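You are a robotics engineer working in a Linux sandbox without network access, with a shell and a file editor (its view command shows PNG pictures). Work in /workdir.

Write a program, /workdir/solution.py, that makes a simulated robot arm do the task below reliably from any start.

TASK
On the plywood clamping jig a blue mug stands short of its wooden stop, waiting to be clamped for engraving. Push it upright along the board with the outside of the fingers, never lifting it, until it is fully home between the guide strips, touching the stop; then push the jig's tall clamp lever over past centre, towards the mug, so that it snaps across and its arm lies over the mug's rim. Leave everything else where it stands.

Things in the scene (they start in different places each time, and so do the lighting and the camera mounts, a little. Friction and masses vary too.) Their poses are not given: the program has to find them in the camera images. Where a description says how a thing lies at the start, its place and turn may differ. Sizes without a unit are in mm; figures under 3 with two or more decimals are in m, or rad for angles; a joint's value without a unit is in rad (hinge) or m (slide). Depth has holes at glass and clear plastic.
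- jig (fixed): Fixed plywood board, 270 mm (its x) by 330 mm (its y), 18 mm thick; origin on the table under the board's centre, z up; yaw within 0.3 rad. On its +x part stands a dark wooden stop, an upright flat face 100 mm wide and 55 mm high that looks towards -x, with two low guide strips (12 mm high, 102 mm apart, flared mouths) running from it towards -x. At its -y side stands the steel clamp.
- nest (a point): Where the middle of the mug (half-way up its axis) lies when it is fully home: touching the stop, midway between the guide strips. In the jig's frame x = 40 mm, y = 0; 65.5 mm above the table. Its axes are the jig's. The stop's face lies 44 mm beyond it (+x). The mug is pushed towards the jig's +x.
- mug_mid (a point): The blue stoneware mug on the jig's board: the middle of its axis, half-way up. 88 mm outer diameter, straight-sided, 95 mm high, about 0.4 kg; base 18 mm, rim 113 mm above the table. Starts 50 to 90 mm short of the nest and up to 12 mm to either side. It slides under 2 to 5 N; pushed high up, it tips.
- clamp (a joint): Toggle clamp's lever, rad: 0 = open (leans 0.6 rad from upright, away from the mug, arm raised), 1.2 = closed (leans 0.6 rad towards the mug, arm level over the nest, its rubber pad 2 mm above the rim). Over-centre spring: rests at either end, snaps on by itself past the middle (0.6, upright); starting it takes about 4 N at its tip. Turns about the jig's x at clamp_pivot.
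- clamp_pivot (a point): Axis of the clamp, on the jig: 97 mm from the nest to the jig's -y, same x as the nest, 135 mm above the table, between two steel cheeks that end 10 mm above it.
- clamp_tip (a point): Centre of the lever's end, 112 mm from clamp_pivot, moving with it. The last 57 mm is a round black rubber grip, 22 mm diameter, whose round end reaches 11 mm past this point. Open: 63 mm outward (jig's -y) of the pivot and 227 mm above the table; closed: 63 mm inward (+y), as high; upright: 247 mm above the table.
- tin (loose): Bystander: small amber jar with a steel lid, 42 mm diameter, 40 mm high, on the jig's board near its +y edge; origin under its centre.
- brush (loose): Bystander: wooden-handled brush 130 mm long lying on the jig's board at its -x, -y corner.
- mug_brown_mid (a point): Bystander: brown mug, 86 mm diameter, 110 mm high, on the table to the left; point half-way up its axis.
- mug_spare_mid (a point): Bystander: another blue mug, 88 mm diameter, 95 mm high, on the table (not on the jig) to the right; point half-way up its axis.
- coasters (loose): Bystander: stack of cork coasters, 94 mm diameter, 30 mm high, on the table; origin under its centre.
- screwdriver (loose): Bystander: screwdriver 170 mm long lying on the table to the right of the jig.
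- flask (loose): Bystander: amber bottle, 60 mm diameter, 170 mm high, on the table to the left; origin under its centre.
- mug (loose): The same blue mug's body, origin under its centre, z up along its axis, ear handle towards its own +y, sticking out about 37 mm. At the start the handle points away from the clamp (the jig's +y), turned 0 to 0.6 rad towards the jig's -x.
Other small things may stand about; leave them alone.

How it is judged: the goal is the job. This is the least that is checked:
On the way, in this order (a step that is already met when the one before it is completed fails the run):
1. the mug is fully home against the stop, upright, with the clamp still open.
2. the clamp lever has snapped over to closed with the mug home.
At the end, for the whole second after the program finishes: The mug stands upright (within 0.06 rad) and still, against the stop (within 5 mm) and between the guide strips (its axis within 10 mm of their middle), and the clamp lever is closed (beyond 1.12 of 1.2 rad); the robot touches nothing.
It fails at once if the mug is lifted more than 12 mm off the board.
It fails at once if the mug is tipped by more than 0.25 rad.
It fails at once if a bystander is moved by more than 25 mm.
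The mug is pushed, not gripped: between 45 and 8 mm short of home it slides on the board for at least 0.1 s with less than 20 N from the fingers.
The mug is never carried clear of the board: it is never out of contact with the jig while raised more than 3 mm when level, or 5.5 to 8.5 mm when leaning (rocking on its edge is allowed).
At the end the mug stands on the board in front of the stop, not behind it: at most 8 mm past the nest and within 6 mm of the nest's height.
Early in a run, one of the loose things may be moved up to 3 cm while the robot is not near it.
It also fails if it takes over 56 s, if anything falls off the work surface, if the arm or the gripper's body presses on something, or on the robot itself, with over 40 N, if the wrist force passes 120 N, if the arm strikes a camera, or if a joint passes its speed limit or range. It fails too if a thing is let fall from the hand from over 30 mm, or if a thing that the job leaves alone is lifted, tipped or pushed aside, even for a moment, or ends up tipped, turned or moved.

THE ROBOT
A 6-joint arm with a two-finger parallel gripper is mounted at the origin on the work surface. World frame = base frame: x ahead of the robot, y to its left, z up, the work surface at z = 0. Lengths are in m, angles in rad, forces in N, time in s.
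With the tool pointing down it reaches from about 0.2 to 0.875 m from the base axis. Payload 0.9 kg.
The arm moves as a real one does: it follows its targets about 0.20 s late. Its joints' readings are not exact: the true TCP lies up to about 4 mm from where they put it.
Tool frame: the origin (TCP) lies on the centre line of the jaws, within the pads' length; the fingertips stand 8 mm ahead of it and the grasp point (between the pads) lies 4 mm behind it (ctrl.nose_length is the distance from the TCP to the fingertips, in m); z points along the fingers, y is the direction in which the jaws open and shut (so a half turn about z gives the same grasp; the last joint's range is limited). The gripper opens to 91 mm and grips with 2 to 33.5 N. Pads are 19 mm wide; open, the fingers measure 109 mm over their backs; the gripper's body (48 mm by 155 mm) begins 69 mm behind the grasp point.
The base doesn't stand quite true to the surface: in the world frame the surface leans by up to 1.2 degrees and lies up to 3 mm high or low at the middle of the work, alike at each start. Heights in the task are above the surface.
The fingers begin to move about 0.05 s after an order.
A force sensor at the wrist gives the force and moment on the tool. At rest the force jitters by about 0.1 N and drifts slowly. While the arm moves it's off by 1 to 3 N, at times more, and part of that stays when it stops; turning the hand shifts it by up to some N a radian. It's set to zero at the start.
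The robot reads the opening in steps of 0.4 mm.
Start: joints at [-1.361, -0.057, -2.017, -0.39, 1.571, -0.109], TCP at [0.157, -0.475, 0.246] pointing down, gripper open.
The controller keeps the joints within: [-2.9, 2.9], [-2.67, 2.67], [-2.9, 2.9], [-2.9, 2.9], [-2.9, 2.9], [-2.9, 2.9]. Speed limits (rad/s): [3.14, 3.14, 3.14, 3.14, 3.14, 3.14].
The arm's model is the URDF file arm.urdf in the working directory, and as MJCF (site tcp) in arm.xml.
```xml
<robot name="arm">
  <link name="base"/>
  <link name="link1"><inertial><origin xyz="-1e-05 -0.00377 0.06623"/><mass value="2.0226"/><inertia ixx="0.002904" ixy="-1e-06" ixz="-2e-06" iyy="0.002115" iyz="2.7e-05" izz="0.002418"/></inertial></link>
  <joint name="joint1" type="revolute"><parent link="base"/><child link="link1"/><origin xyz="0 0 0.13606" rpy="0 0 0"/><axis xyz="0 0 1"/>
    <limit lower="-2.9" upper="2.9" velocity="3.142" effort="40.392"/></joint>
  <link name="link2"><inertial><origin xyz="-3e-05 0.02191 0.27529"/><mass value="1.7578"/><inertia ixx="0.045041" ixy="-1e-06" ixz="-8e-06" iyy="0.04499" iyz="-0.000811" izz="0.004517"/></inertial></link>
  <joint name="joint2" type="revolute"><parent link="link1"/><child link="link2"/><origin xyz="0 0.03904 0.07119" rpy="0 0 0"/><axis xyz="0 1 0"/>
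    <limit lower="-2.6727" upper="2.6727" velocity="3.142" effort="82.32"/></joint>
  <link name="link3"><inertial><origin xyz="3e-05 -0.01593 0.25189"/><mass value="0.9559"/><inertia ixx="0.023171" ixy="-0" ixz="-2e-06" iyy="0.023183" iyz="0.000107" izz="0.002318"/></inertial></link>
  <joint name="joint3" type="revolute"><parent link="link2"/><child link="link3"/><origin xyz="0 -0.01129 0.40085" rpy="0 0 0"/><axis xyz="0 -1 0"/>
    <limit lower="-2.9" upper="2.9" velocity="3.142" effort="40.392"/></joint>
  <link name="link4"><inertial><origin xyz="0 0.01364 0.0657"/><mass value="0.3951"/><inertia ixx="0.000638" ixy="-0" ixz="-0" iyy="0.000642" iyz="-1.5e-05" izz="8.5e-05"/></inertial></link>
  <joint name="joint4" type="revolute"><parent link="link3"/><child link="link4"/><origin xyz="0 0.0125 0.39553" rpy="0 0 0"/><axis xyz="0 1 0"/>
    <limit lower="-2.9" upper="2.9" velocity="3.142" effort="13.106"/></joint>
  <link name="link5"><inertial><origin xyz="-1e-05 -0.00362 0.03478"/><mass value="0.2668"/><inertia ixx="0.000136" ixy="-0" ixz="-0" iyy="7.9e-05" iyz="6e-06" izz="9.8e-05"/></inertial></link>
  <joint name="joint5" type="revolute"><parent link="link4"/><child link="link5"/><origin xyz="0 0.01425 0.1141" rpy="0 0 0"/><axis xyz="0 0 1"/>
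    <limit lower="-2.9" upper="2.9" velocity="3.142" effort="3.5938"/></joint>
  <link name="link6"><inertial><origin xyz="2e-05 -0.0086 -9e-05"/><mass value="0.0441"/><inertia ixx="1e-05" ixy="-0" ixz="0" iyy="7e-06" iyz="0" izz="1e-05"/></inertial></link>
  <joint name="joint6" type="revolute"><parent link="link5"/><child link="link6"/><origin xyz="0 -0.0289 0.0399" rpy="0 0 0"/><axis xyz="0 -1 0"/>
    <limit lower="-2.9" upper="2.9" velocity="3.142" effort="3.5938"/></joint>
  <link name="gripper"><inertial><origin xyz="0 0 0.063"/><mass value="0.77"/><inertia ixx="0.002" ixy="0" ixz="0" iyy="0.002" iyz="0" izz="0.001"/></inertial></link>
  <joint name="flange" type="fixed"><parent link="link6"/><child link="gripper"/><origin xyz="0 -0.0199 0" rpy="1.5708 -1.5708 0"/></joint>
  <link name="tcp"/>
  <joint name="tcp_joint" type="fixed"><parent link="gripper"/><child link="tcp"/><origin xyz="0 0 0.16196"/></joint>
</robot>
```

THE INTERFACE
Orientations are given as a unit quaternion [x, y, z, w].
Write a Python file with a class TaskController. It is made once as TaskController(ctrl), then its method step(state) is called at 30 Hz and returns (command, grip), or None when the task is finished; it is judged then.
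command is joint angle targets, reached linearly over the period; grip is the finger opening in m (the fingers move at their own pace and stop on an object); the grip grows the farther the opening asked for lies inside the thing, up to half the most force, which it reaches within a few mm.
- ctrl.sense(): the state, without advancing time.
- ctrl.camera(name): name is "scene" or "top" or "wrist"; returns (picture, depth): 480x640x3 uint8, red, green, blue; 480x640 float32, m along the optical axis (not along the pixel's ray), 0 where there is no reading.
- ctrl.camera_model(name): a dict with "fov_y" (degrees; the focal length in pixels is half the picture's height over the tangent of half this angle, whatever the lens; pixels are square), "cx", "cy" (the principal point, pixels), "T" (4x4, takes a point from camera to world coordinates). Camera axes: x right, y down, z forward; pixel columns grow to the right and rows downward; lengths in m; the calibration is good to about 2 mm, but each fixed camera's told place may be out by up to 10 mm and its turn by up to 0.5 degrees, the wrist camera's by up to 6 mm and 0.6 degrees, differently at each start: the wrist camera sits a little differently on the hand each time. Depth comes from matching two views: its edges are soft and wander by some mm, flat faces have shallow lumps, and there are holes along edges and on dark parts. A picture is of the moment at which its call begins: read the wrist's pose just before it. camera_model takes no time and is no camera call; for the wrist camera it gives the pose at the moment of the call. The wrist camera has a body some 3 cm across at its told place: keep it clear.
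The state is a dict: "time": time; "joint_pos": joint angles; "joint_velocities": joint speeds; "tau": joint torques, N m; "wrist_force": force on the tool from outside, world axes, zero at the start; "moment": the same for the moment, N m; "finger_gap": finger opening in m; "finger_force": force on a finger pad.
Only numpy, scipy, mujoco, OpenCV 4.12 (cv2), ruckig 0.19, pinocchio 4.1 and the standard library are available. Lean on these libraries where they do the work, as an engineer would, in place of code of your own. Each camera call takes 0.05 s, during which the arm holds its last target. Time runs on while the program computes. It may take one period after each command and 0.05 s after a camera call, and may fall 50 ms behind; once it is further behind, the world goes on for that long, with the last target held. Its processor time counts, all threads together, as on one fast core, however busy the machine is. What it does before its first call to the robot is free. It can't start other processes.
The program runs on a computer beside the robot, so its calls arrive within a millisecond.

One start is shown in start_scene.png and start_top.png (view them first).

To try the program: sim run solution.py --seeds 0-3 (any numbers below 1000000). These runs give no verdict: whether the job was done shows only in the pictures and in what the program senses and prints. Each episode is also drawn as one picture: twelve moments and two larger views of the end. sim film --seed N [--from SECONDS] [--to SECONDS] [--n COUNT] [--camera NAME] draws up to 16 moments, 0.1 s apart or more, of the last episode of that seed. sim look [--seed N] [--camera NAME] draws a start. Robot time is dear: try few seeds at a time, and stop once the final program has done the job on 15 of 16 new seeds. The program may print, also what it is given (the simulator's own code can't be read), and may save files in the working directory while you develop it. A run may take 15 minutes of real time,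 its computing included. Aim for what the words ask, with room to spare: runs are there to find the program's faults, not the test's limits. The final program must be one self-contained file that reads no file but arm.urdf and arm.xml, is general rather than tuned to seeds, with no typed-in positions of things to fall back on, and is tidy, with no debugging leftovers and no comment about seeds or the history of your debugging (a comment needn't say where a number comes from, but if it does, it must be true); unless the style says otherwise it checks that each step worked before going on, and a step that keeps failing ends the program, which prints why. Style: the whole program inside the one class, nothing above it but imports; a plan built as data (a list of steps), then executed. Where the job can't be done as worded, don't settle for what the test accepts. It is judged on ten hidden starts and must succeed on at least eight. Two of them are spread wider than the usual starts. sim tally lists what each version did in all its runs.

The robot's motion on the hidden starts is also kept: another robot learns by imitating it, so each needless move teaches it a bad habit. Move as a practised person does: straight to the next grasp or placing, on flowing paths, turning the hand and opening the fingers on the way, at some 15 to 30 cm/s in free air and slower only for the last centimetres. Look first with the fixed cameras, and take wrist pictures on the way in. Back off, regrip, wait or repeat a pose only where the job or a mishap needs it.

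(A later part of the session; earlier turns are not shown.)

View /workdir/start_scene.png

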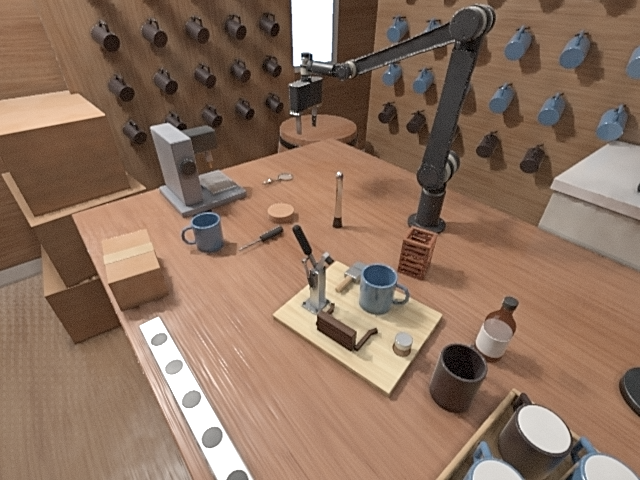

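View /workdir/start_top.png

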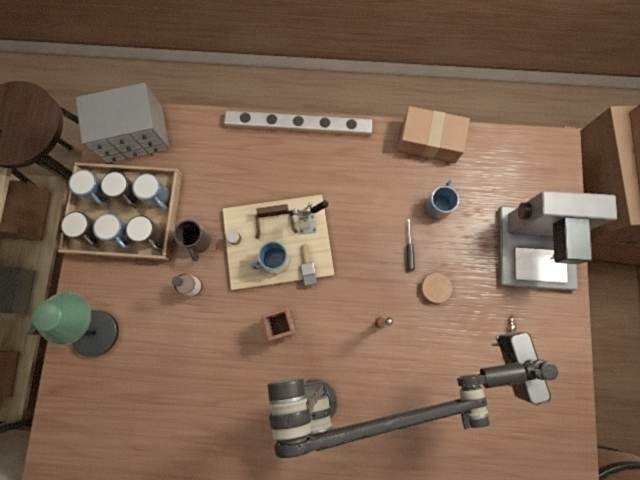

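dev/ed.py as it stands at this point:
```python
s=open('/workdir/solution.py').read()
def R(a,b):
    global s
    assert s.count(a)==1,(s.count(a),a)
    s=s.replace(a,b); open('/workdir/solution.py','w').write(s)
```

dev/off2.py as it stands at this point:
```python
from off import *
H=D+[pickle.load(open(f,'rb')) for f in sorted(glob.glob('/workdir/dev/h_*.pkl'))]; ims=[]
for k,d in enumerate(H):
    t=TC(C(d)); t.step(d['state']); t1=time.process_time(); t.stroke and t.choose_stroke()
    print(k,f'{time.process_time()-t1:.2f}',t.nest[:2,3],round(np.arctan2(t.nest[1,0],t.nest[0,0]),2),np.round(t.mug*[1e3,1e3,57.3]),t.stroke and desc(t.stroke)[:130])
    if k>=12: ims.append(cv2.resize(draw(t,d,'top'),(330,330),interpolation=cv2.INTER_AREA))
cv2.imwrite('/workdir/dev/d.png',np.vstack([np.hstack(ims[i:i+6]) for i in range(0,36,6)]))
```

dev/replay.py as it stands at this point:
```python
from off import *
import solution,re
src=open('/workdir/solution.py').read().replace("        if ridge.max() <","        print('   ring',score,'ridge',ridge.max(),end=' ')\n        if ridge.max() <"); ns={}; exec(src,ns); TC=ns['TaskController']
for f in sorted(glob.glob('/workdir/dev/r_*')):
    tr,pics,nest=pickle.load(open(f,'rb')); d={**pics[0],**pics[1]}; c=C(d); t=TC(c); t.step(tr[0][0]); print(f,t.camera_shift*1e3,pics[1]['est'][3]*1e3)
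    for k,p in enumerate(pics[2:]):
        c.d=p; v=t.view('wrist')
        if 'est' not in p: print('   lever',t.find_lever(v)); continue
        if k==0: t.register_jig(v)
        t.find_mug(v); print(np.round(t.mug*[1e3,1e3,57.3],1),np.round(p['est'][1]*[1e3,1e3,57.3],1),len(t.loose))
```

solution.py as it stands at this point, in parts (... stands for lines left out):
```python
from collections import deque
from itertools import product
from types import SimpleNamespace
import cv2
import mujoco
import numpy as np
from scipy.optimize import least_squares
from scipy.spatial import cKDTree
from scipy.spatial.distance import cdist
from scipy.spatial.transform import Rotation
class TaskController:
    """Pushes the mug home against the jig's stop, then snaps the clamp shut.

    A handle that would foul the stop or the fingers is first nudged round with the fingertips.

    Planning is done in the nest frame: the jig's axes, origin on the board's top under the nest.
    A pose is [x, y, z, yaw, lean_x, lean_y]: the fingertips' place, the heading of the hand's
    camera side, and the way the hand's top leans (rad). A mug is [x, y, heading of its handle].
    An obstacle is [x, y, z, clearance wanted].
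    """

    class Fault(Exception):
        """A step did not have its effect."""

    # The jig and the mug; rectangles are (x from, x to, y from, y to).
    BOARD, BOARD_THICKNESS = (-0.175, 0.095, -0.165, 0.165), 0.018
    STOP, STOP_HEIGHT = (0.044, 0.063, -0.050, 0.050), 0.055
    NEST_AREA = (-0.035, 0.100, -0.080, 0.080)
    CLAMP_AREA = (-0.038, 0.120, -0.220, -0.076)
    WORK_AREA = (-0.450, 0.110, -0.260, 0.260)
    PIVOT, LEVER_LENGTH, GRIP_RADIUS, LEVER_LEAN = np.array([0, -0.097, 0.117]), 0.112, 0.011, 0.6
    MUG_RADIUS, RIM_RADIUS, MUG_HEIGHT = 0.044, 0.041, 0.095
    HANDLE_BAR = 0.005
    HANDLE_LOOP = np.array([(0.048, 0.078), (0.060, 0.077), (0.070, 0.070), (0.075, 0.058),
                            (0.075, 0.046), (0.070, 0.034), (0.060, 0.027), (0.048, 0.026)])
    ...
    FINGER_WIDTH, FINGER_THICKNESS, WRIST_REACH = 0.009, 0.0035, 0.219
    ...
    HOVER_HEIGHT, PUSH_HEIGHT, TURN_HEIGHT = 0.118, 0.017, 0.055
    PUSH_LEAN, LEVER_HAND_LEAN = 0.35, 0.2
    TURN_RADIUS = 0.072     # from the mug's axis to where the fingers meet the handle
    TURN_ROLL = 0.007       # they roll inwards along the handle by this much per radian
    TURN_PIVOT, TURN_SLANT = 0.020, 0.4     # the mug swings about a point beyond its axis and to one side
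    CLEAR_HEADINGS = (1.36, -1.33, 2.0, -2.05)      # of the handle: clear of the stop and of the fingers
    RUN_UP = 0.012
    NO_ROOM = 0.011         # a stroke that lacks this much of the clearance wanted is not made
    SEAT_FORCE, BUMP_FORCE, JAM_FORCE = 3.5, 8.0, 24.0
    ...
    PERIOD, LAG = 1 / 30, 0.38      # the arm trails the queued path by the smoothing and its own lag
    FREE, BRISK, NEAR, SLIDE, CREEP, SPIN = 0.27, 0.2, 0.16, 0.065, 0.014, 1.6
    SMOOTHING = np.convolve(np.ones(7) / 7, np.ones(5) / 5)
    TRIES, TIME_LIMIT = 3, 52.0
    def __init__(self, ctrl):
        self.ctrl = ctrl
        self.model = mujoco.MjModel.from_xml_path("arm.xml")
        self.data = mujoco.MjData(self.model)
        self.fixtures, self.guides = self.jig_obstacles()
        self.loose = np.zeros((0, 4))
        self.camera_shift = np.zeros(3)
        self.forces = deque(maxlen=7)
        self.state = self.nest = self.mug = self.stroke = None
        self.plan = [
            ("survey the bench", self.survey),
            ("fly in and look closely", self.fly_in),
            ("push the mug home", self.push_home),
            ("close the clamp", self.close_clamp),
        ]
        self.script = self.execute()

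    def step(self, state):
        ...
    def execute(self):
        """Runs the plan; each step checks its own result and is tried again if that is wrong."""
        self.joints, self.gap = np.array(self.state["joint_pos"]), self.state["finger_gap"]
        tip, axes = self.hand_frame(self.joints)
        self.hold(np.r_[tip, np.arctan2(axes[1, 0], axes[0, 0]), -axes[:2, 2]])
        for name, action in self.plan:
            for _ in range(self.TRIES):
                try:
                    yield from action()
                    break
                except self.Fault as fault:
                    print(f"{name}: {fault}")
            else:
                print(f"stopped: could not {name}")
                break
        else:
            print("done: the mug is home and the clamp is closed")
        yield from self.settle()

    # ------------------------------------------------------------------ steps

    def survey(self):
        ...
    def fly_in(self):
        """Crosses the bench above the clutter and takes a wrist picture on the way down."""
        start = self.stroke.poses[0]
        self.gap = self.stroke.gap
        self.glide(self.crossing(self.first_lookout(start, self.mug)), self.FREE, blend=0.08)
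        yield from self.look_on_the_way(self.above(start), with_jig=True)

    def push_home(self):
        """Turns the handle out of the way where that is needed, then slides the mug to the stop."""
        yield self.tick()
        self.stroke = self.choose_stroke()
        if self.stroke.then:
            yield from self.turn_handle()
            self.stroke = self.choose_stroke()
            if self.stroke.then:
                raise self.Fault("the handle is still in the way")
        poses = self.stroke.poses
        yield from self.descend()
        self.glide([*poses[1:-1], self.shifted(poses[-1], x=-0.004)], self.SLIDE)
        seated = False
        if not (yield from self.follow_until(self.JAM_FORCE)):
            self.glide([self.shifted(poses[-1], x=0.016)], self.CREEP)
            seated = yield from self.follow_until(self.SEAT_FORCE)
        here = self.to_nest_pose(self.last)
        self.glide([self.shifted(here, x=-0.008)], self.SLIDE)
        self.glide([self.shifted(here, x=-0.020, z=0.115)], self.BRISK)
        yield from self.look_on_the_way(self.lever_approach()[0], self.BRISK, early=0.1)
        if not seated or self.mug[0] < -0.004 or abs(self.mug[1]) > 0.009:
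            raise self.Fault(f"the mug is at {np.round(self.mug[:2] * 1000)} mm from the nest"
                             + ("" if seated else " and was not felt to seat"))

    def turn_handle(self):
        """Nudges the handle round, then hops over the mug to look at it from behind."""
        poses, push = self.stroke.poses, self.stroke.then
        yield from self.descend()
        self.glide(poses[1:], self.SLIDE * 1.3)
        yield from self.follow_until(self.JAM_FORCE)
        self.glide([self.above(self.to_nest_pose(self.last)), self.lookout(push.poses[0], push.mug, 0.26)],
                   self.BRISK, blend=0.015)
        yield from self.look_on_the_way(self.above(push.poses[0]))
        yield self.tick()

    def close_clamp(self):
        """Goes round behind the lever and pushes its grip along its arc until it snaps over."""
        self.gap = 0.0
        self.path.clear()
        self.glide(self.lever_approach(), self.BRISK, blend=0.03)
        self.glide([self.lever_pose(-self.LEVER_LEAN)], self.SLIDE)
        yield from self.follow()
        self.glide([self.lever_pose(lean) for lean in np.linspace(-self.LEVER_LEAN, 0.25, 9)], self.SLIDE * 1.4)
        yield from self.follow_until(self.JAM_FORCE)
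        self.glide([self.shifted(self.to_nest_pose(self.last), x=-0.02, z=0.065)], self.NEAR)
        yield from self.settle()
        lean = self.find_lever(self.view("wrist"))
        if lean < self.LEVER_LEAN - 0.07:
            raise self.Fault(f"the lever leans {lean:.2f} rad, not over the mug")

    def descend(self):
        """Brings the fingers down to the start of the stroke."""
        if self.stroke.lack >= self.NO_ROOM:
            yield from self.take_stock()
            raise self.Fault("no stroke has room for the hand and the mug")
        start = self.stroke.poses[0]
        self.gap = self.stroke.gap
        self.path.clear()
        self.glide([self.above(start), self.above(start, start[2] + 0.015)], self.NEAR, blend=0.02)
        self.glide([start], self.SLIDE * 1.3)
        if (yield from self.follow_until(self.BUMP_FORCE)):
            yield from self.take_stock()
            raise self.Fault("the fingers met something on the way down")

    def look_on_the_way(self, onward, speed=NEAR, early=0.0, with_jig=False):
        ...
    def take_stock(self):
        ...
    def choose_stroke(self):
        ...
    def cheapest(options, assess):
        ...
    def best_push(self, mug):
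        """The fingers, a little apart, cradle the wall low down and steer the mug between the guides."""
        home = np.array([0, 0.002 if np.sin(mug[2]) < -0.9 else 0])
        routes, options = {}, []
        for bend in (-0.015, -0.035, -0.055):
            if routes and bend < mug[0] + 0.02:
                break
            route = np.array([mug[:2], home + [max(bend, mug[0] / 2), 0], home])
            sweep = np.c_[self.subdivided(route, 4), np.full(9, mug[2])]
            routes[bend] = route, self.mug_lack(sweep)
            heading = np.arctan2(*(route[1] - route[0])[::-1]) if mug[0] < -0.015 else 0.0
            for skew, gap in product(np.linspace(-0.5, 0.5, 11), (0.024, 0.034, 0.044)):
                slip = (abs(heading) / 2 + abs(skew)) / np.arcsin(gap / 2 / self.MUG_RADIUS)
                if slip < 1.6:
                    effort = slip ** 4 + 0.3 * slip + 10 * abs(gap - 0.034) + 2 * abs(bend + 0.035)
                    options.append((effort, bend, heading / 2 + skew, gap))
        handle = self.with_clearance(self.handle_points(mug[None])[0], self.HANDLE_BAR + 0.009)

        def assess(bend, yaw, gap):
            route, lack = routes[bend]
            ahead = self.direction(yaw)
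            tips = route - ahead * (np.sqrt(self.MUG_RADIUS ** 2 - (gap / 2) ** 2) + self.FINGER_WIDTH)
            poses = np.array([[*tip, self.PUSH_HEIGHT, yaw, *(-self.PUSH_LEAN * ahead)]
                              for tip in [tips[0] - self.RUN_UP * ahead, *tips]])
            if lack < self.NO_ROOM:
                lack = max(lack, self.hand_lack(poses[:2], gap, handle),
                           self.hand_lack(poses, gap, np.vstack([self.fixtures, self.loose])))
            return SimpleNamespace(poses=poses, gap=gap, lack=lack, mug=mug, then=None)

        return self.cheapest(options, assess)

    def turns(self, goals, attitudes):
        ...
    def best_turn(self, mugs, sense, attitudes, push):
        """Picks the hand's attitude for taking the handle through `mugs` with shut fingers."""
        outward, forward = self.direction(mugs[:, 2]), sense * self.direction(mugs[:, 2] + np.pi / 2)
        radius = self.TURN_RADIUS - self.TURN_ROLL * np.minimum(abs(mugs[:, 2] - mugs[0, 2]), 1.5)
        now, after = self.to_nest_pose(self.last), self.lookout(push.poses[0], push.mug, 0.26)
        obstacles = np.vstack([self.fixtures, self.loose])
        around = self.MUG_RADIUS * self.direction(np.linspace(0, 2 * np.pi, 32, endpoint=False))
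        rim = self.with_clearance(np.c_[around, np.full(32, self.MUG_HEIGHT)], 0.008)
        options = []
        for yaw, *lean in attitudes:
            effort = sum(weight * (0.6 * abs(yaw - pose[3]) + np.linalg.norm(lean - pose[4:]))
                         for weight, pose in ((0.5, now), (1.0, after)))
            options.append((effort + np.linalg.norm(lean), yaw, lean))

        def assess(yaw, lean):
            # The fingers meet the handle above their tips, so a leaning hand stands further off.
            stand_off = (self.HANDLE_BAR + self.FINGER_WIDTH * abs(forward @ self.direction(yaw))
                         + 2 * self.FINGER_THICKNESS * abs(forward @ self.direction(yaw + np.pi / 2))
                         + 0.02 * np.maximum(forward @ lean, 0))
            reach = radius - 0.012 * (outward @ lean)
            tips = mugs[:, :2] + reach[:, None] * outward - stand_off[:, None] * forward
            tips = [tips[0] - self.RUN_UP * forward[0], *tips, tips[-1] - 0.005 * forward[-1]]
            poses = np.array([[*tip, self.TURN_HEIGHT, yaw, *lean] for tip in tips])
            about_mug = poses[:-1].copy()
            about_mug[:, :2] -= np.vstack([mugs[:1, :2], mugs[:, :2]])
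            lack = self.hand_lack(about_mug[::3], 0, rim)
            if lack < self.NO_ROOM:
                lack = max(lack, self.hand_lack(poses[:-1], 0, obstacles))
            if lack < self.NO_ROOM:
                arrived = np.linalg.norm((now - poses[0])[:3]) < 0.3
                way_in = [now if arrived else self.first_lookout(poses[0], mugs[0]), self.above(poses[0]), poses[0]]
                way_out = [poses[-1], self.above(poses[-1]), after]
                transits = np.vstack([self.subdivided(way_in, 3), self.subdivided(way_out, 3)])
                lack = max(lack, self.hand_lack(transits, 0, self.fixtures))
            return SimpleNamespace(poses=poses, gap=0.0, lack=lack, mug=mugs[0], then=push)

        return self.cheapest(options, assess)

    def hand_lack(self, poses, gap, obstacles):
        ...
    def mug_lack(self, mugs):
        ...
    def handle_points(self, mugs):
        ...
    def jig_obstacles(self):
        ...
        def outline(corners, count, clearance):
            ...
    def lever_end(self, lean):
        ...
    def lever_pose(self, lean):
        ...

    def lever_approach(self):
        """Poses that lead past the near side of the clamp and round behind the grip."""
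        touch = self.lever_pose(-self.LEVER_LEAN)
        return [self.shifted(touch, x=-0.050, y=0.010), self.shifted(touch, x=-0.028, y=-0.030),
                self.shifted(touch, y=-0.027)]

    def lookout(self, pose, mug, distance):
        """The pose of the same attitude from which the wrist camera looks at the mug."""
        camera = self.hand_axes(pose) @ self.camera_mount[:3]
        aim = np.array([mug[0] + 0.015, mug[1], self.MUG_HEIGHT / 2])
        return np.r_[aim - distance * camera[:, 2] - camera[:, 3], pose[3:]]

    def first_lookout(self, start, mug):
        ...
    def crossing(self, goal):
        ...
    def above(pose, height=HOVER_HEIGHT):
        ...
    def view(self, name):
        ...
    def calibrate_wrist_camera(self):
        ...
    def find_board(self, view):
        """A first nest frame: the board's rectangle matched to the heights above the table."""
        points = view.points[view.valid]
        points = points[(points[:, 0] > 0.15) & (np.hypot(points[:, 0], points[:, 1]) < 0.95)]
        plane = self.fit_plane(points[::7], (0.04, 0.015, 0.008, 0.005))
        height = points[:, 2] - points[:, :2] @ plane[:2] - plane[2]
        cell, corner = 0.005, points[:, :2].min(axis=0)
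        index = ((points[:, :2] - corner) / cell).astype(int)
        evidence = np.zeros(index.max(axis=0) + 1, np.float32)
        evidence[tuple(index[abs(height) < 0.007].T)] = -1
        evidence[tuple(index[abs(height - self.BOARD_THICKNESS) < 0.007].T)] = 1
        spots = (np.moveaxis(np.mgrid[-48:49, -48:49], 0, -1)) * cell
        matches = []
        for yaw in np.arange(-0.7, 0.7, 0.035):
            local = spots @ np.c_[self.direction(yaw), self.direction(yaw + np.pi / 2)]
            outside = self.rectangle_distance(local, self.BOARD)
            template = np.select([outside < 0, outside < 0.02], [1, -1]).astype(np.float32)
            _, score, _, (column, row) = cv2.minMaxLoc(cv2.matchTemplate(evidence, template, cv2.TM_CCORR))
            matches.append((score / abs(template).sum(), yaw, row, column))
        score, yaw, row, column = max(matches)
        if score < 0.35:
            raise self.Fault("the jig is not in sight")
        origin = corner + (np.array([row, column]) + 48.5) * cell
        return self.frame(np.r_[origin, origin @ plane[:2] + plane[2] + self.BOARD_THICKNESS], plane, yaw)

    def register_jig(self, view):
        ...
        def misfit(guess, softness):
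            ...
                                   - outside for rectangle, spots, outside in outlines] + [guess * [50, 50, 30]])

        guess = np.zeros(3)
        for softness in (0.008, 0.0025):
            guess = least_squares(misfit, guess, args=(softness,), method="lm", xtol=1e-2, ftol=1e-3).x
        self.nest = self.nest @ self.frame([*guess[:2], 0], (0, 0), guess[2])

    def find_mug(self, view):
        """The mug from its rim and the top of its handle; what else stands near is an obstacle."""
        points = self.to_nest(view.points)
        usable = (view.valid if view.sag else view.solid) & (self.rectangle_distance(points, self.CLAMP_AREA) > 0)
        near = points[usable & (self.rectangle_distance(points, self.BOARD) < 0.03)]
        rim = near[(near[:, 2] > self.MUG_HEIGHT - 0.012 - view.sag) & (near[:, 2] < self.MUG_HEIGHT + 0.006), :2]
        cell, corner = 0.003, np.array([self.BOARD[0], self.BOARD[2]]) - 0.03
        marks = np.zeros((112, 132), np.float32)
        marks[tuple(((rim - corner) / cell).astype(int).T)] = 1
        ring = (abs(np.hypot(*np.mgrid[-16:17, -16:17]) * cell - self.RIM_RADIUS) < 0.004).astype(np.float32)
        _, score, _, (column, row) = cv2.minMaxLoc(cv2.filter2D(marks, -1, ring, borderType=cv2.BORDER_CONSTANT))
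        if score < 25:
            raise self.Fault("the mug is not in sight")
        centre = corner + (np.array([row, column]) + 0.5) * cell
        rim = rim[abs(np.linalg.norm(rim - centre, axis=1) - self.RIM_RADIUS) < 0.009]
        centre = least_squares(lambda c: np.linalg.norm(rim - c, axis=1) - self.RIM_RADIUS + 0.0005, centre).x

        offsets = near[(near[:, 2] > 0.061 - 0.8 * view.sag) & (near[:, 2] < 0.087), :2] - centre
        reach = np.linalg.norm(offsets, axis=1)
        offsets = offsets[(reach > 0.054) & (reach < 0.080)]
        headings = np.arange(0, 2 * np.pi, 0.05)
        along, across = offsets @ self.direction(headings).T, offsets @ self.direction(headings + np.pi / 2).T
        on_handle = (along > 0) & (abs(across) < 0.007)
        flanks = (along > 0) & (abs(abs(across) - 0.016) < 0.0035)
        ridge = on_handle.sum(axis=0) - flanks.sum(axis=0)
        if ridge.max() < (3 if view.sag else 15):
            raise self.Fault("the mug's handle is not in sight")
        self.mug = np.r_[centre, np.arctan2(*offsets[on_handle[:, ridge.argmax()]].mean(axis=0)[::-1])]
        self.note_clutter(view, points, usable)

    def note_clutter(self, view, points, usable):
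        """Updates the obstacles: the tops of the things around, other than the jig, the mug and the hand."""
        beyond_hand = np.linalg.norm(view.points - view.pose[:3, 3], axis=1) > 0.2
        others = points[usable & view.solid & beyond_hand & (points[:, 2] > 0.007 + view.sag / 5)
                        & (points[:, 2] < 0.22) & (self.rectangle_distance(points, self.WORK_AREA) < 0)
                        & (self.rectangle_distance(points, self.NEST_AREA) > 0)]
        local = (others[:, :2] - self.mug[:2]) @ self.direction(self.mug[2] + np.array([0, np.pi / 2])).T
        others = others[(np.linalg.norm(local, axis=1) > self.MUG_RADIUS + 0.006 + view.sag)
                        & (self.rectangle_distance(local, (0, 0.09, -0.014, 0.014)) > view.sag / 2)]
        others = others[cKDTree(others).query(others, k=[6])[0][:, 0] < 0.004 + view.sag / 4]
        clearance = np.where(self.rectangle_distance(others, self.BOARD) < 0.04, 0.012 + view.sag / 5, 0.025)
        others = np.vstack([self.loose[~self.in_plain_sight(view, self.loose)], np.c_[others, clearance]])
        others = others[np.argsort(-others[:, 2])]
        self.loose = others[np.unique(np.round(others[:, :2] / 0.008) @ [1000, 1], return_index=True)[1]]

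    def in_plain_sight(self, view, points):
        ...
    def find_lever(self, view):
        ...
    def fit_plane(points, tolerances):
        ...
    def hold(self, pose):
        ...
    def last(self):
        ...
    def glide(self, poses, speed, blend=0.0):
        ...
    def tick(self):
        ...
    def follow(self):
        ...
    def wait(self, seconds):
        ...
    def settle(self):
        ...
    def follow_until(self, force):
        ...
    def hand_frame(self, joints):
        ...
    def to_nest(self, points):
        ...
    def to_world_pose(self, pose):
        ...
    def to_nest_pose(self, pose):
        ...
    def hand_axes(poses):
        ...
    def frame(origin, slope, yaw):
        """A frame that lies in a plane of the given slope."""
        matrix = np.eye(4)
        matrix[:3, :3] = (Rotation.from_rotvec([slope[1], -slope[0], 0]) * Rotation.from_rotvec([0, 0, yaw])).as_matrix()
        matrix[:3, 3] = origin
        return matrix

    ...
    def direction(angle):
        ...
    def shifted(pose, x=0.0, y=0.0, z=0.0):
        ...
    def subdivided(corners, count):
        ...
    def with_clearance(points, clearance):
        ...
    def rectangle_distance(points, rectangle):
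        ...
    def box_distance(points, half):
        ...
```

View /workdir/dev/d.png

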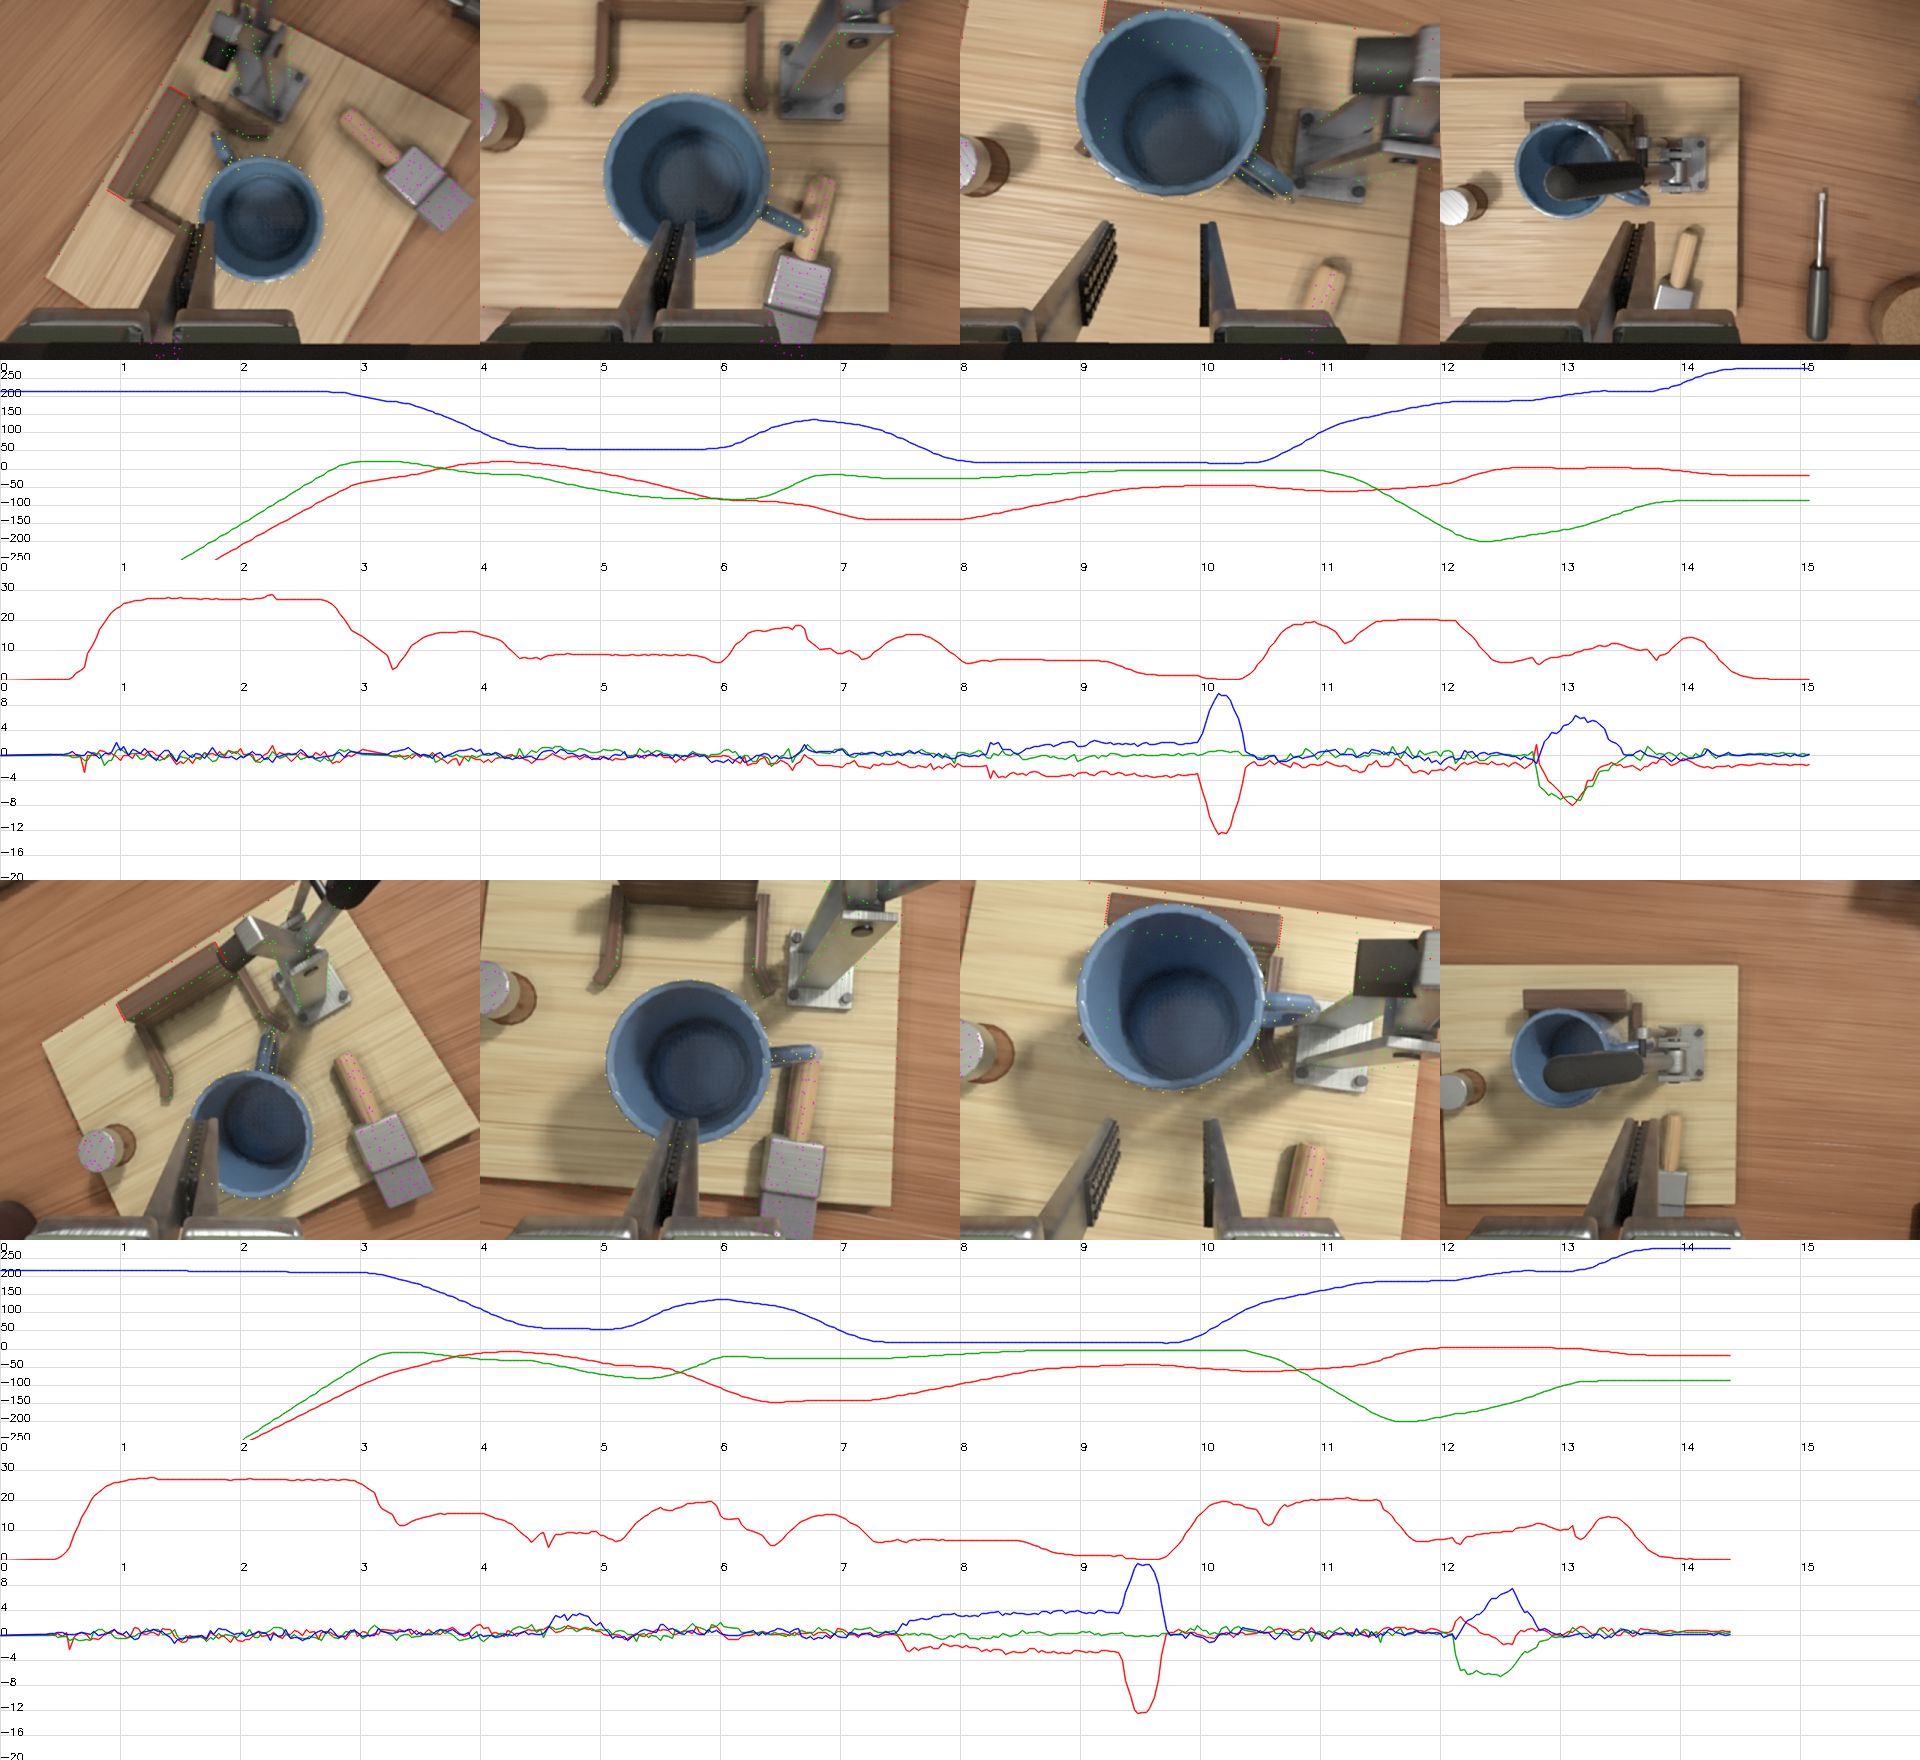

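```bash
cd /workdir; python3 - <<'E'
import sys; sys.path.insert(0,'dev')
import ed
from ed import R
def between(a,b,new):
    s=ed.s; i=s.index(a); j=s.index(b,i); R(s[i:j],new)
R('''        self.state = self.nest = self.mug = self.stroke = None
''','''        self.camera_mount = self.bench = self.nest = self.mug = self.stroke = None
        self.state = self.joints = self.gap = self.path = self.recent = None
''')
R('''            ("push the mug home", self.push_home),
            ("close the clamp", self.close_clamp),
''','''            ("turn the handle clear", self.clear_handle),
            ("push the mug home", self.push_home),
            ("close the clamp", self.close_clamp),
            ("confirm the result", self.confirm),
''')
R('''                break
        else:
            print("done: the mug is home and the clamp is closed")
        yield from self.settle()
''','''                yield from self.settle()
                return
''')
between("    def push_home","        poses = self.stroke.poses\n",'''    def clear_handle(self):
        """If the handle is in the way, nudges it round, then hops over the mug to look from behind."""
        yield self.tick()
        self.stroke = self.choose_stroke()
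        poses, push = self.stroke.poses, self.stroke.then
        if not push:
            return
        yield from self.descend()
        self.glide(poses[1:], self.SLIDE * 1.3)
        yield from self.follow_until(self.JAM_FORCE)
        self.glide([self.above(self.to_nest_pose(self.last)), self.lookout(push.poses[0], push.mug)],
                   self.BRISK, blend=0.015)
        yield from self.look_on_the_way(self.above(push.poses[0]))
        yield self.tick()
        self.stroke = self.choose_stroke()
        if self.stroke.then:
            raise self.Fault("the handle is still in the way")

    def push_home(self):
        """Slides the mug until the stop is felt, and looks at it on the way up to the lever."""
        if self.stroke.mug is not self.mug:     # it has been seen anew since the stroke was chosen
            yield from self.clear_handle()
''')
between("        if not seated or self.mug[0]","    def close_clamp",'''        self.require_home(self.mug)
        if not seated:
            raise self.Fault("the mug was not felt to meet the stop")

''')
R('''    def descend(self):''','''    def confirm(self):
        """Checks that the closed clamp has left the mug at home."""
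        yield self.tick()
        view = self.view("wrist")
        centre = self.find_rim(view)
        self.require_home(centre)
        print(f"done: the mug is at {np.round(centre * 1000, 1)} mm from the nest"
              f" and the clamp at {self.find_lever(view) + self.LEVER_LEAN:.2f} rad")

    def require_home(self, mug):
        if mug[0] < -0.004 or abs(mug[1]) > 0.009:
            raise self.Fault(f"the mug is at {np.round(mug[:2] * 1000)} mm from the nest")

    def descend(self):''')
R("self.lookout(push.poses[0], push.mug, 0.26)","self.lookout(push.poses[0], push.mug)")
R("def lookout(self, pose, mug, distance):","def lookout(self, pose, mug, distance=0.26):")
between("    def find_mug","        rim = near[",'''    def over_board(self, view):
        """The view's nest-frame points over the board, without the clamp."""
        points = self.to_nest(view.points[view.valid if view.sag else view.solid])
        return points[(self.rectangle_distance(points, self.BOARD) < 0.03)
                      & (self.rectangle_distance(points, self.CLAMP_AREA) > 0)]

    def find_rim(self, view):
        """The centre of the mug's rim."""
        near = self.over_board(view)
''')
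R('''        centre = least_squares(lambda c: np.linalg.norm(rim - c, axis=1) - self.RIM_RADIUS + 0.0005, centre).x

''','''        return least_squares(lambda c: np.linalg.norm(rim - c, axis=1) - self.RIM_RADIUS, centre).x

    def find_mug(self, view):
        """The mug from its rim and from the ridge that the top of its handle makes beside it."""
        centre, near = self.find_rim(view), self.over_board(view)
''')
R("self.note_clutter(view, points, usable)","self.note_clutter(view)")
R("def note_clutter(self, view, points, usable)","def note_clutter(self, view)")
between("        others = points[usable & view.solid","        local = (others",'''        others = self.to_nest(view.points[view.solid & beyond_hand])
        others = others[(others[:, 2] > 0.007 + view.sag / 5) & (others[:, 2] < 0.22)]
        others = others[(self.rectangle_distance(others, self.WORK_AREA) < 0)
                        & (self.rectangle_distance(others, self.NEST_AREA) > 0)
                        & (self.rectangle_distance(others, self.CLAMP_AREA) > 0)]
''')
R('''        matrix[:3, :3] = (Rotation.from_rotvec([slope[1], -slope[0], 0]) * Rotation.from_rotvec([0, 0, yaw])).as_matrix()
''','''        tilt = Rotation.from_rotvec([slope[1], -slope[0], 0])
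        matrix[:3, :3] = (tilt * Rotation.from_rotvec([0, 0, yaw])).as_matrix()
''')
R("(np.moveaxis(np.mgrid[-48:49, -48:49], 0, -1))","np.moveaxis(np.mgrid[-48:49, -48:49], 0, -1)")
R("    An obstacle is [x, y, z, clearance wanted].\n","    An obstacle is [x, y, z, clearance wanted]. A stroke is a push or a turn: its poses, its finger\n    gap, the mug it is meant for, the clearance it lacks and, for a turn, the push that comes `then`.\n")
R('''        home = np.array([0, 0.002 if np.sin(mug[2]) < -0.9 else 0])''','''        home = np.array([0, 0.002 if np.sin(mug[2]) < -0.9 else 0])     # a handle by the clamp wants room''')
R('''                slip = (abs(heading)''','''                # How far the motion strays from the hand's heading, as a share of the cradle's half angle.
                slip = (abs(heading)''')
E
sed -i "s/print('   lever',t.find_lever(v)); continue/print('   lever',t.find_lever(v),'final rim',t.find_rim(v)*1e3); continue/; s#dev/r_\*#dev/*/r_*#" dev/replay.py; mv dev/r_* dev/old; python3 dev/replay.py | grep -A0 lever; python3 dev/off2.py | grep -c "cost"; awk 'length>120' solution.py
cat solution.py dev/tail.py > dev/inject.py; cat >> dev/inject.py <<'E'
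_B2=TaskController
class TaskController(_B2):
    n=0; k=0; l=0
    def find_mug(s,v):
        s.n+=1
        if s.n==2: raise s.Fault('injected: not in sight')
        super().find_mug(v)
    def follow_until(s,f):
        if f==s.JAM_FORCE:
            s.k+=1
            if s.k in(1,3,5):   # cut the turn, the push and the lever stroke short once each
                for _ in range(int(len(s.path)*(.6 if s.k!=3 else .35))): s.path.pop()
                return (yield from super().follow_until(f)) or s.k==3
        return (yield from super().follow_until(f))
E
sim run dev/inject.py --seeds 9
```

```text
48
seed 9: ran (26.03 s, 0.13 s of it while the program computed)
  peaks (forces smoothed over 0.04 s; joint_speed as a share of its limit): {'wrist_N': 15.64, 'joint_speed': 0.33}
  printed:
    0.00 mug [-98.7   4.5  14.4] nest [0.65  0.04  0.022] 84
        turn att [-0.524 -0.2    0.   ] gap 0.0 lack 0.0 cost 3.21 -> [-107.   24.   78.] 0.012s
    looking again: injected: not in sight
    4.62 mug [-97.7   3.5  16.4] nest [0.639 0.035 0.019] 110
        turn att [-0.524 -0.2    0.   ] gap 0.0 lack 0.0 cost 3.02 -> [-106.   22.   78.] 0.008s
    7.97 mug [-98.6   8.5  33.8] nest [0.639 0.035 0.019] 116
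        turn att [-0.524 -0.2    0.   ] gap 0.0 lack 0.0 cost 2.67 -> [-107.   21.   78.] 0.007s
    turn the handle clear: the handle is still in the way
        turn att [-0.524 -0.2    0.   ] gap 0.0 lack 0.0 cost 2.67 -> [-107.   21.   78.] 0.007s
    11.45 mug [-103.8   19.2   74.7] nest [0.639 0.035 0.019] 116
        push att [-0.136 -0.347  0.048] gap 0.034 lack 0.0 cost 0.12 0.001s
    14.40 mug [-52.9   1.4  71.8] nest [0.639 0.035 0.019] 115
    push the mug home: the mug is at [-53.   1.] mm from the nest
        push att [-0.019 -0.35   0.007] gap 0.034 lack 0.0 cost 0.05 0.000s
    18.42 mug [-0.1  0.5 72. ] nest [0.639 0.035 0.019] 117
    lever -0.6141128720019322
    close the clamp: the lever leans -0.61 rad, not over the mug
    lever 0.5959851905188318
    lever 0.5980406391616868
    done: the mug is at [ 1.3 -2.2] mm from the nest and the clamp at 1.20 rad
    /workdir/dev/r_639_35_15926.pkl
seed 9 drawn, picture: /workdir/pics/film_68_9.png
1 run
Traceback (most recent call last):
  File "/workdir/dev/replay.py", line 5, in <module>
    tr,pics,nest=pickle.load(open(f,'rb')); d={**pics[0],**pics[1]}; c=C(d); t=TC(c); t.step(tr[0][0]); print(f,t.camera_shift*1e3,pics[1]['est'][3]*1e3)
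                                                                                      ~~~~~~^^^^^^^^^^
  File "<string>", line 87, in step
  File "<string>", line 97, in execute
  File "<string>", line 114, in survey
  File "<string>", line 570, in find_mug
NameError: name 'score' is not defined
```

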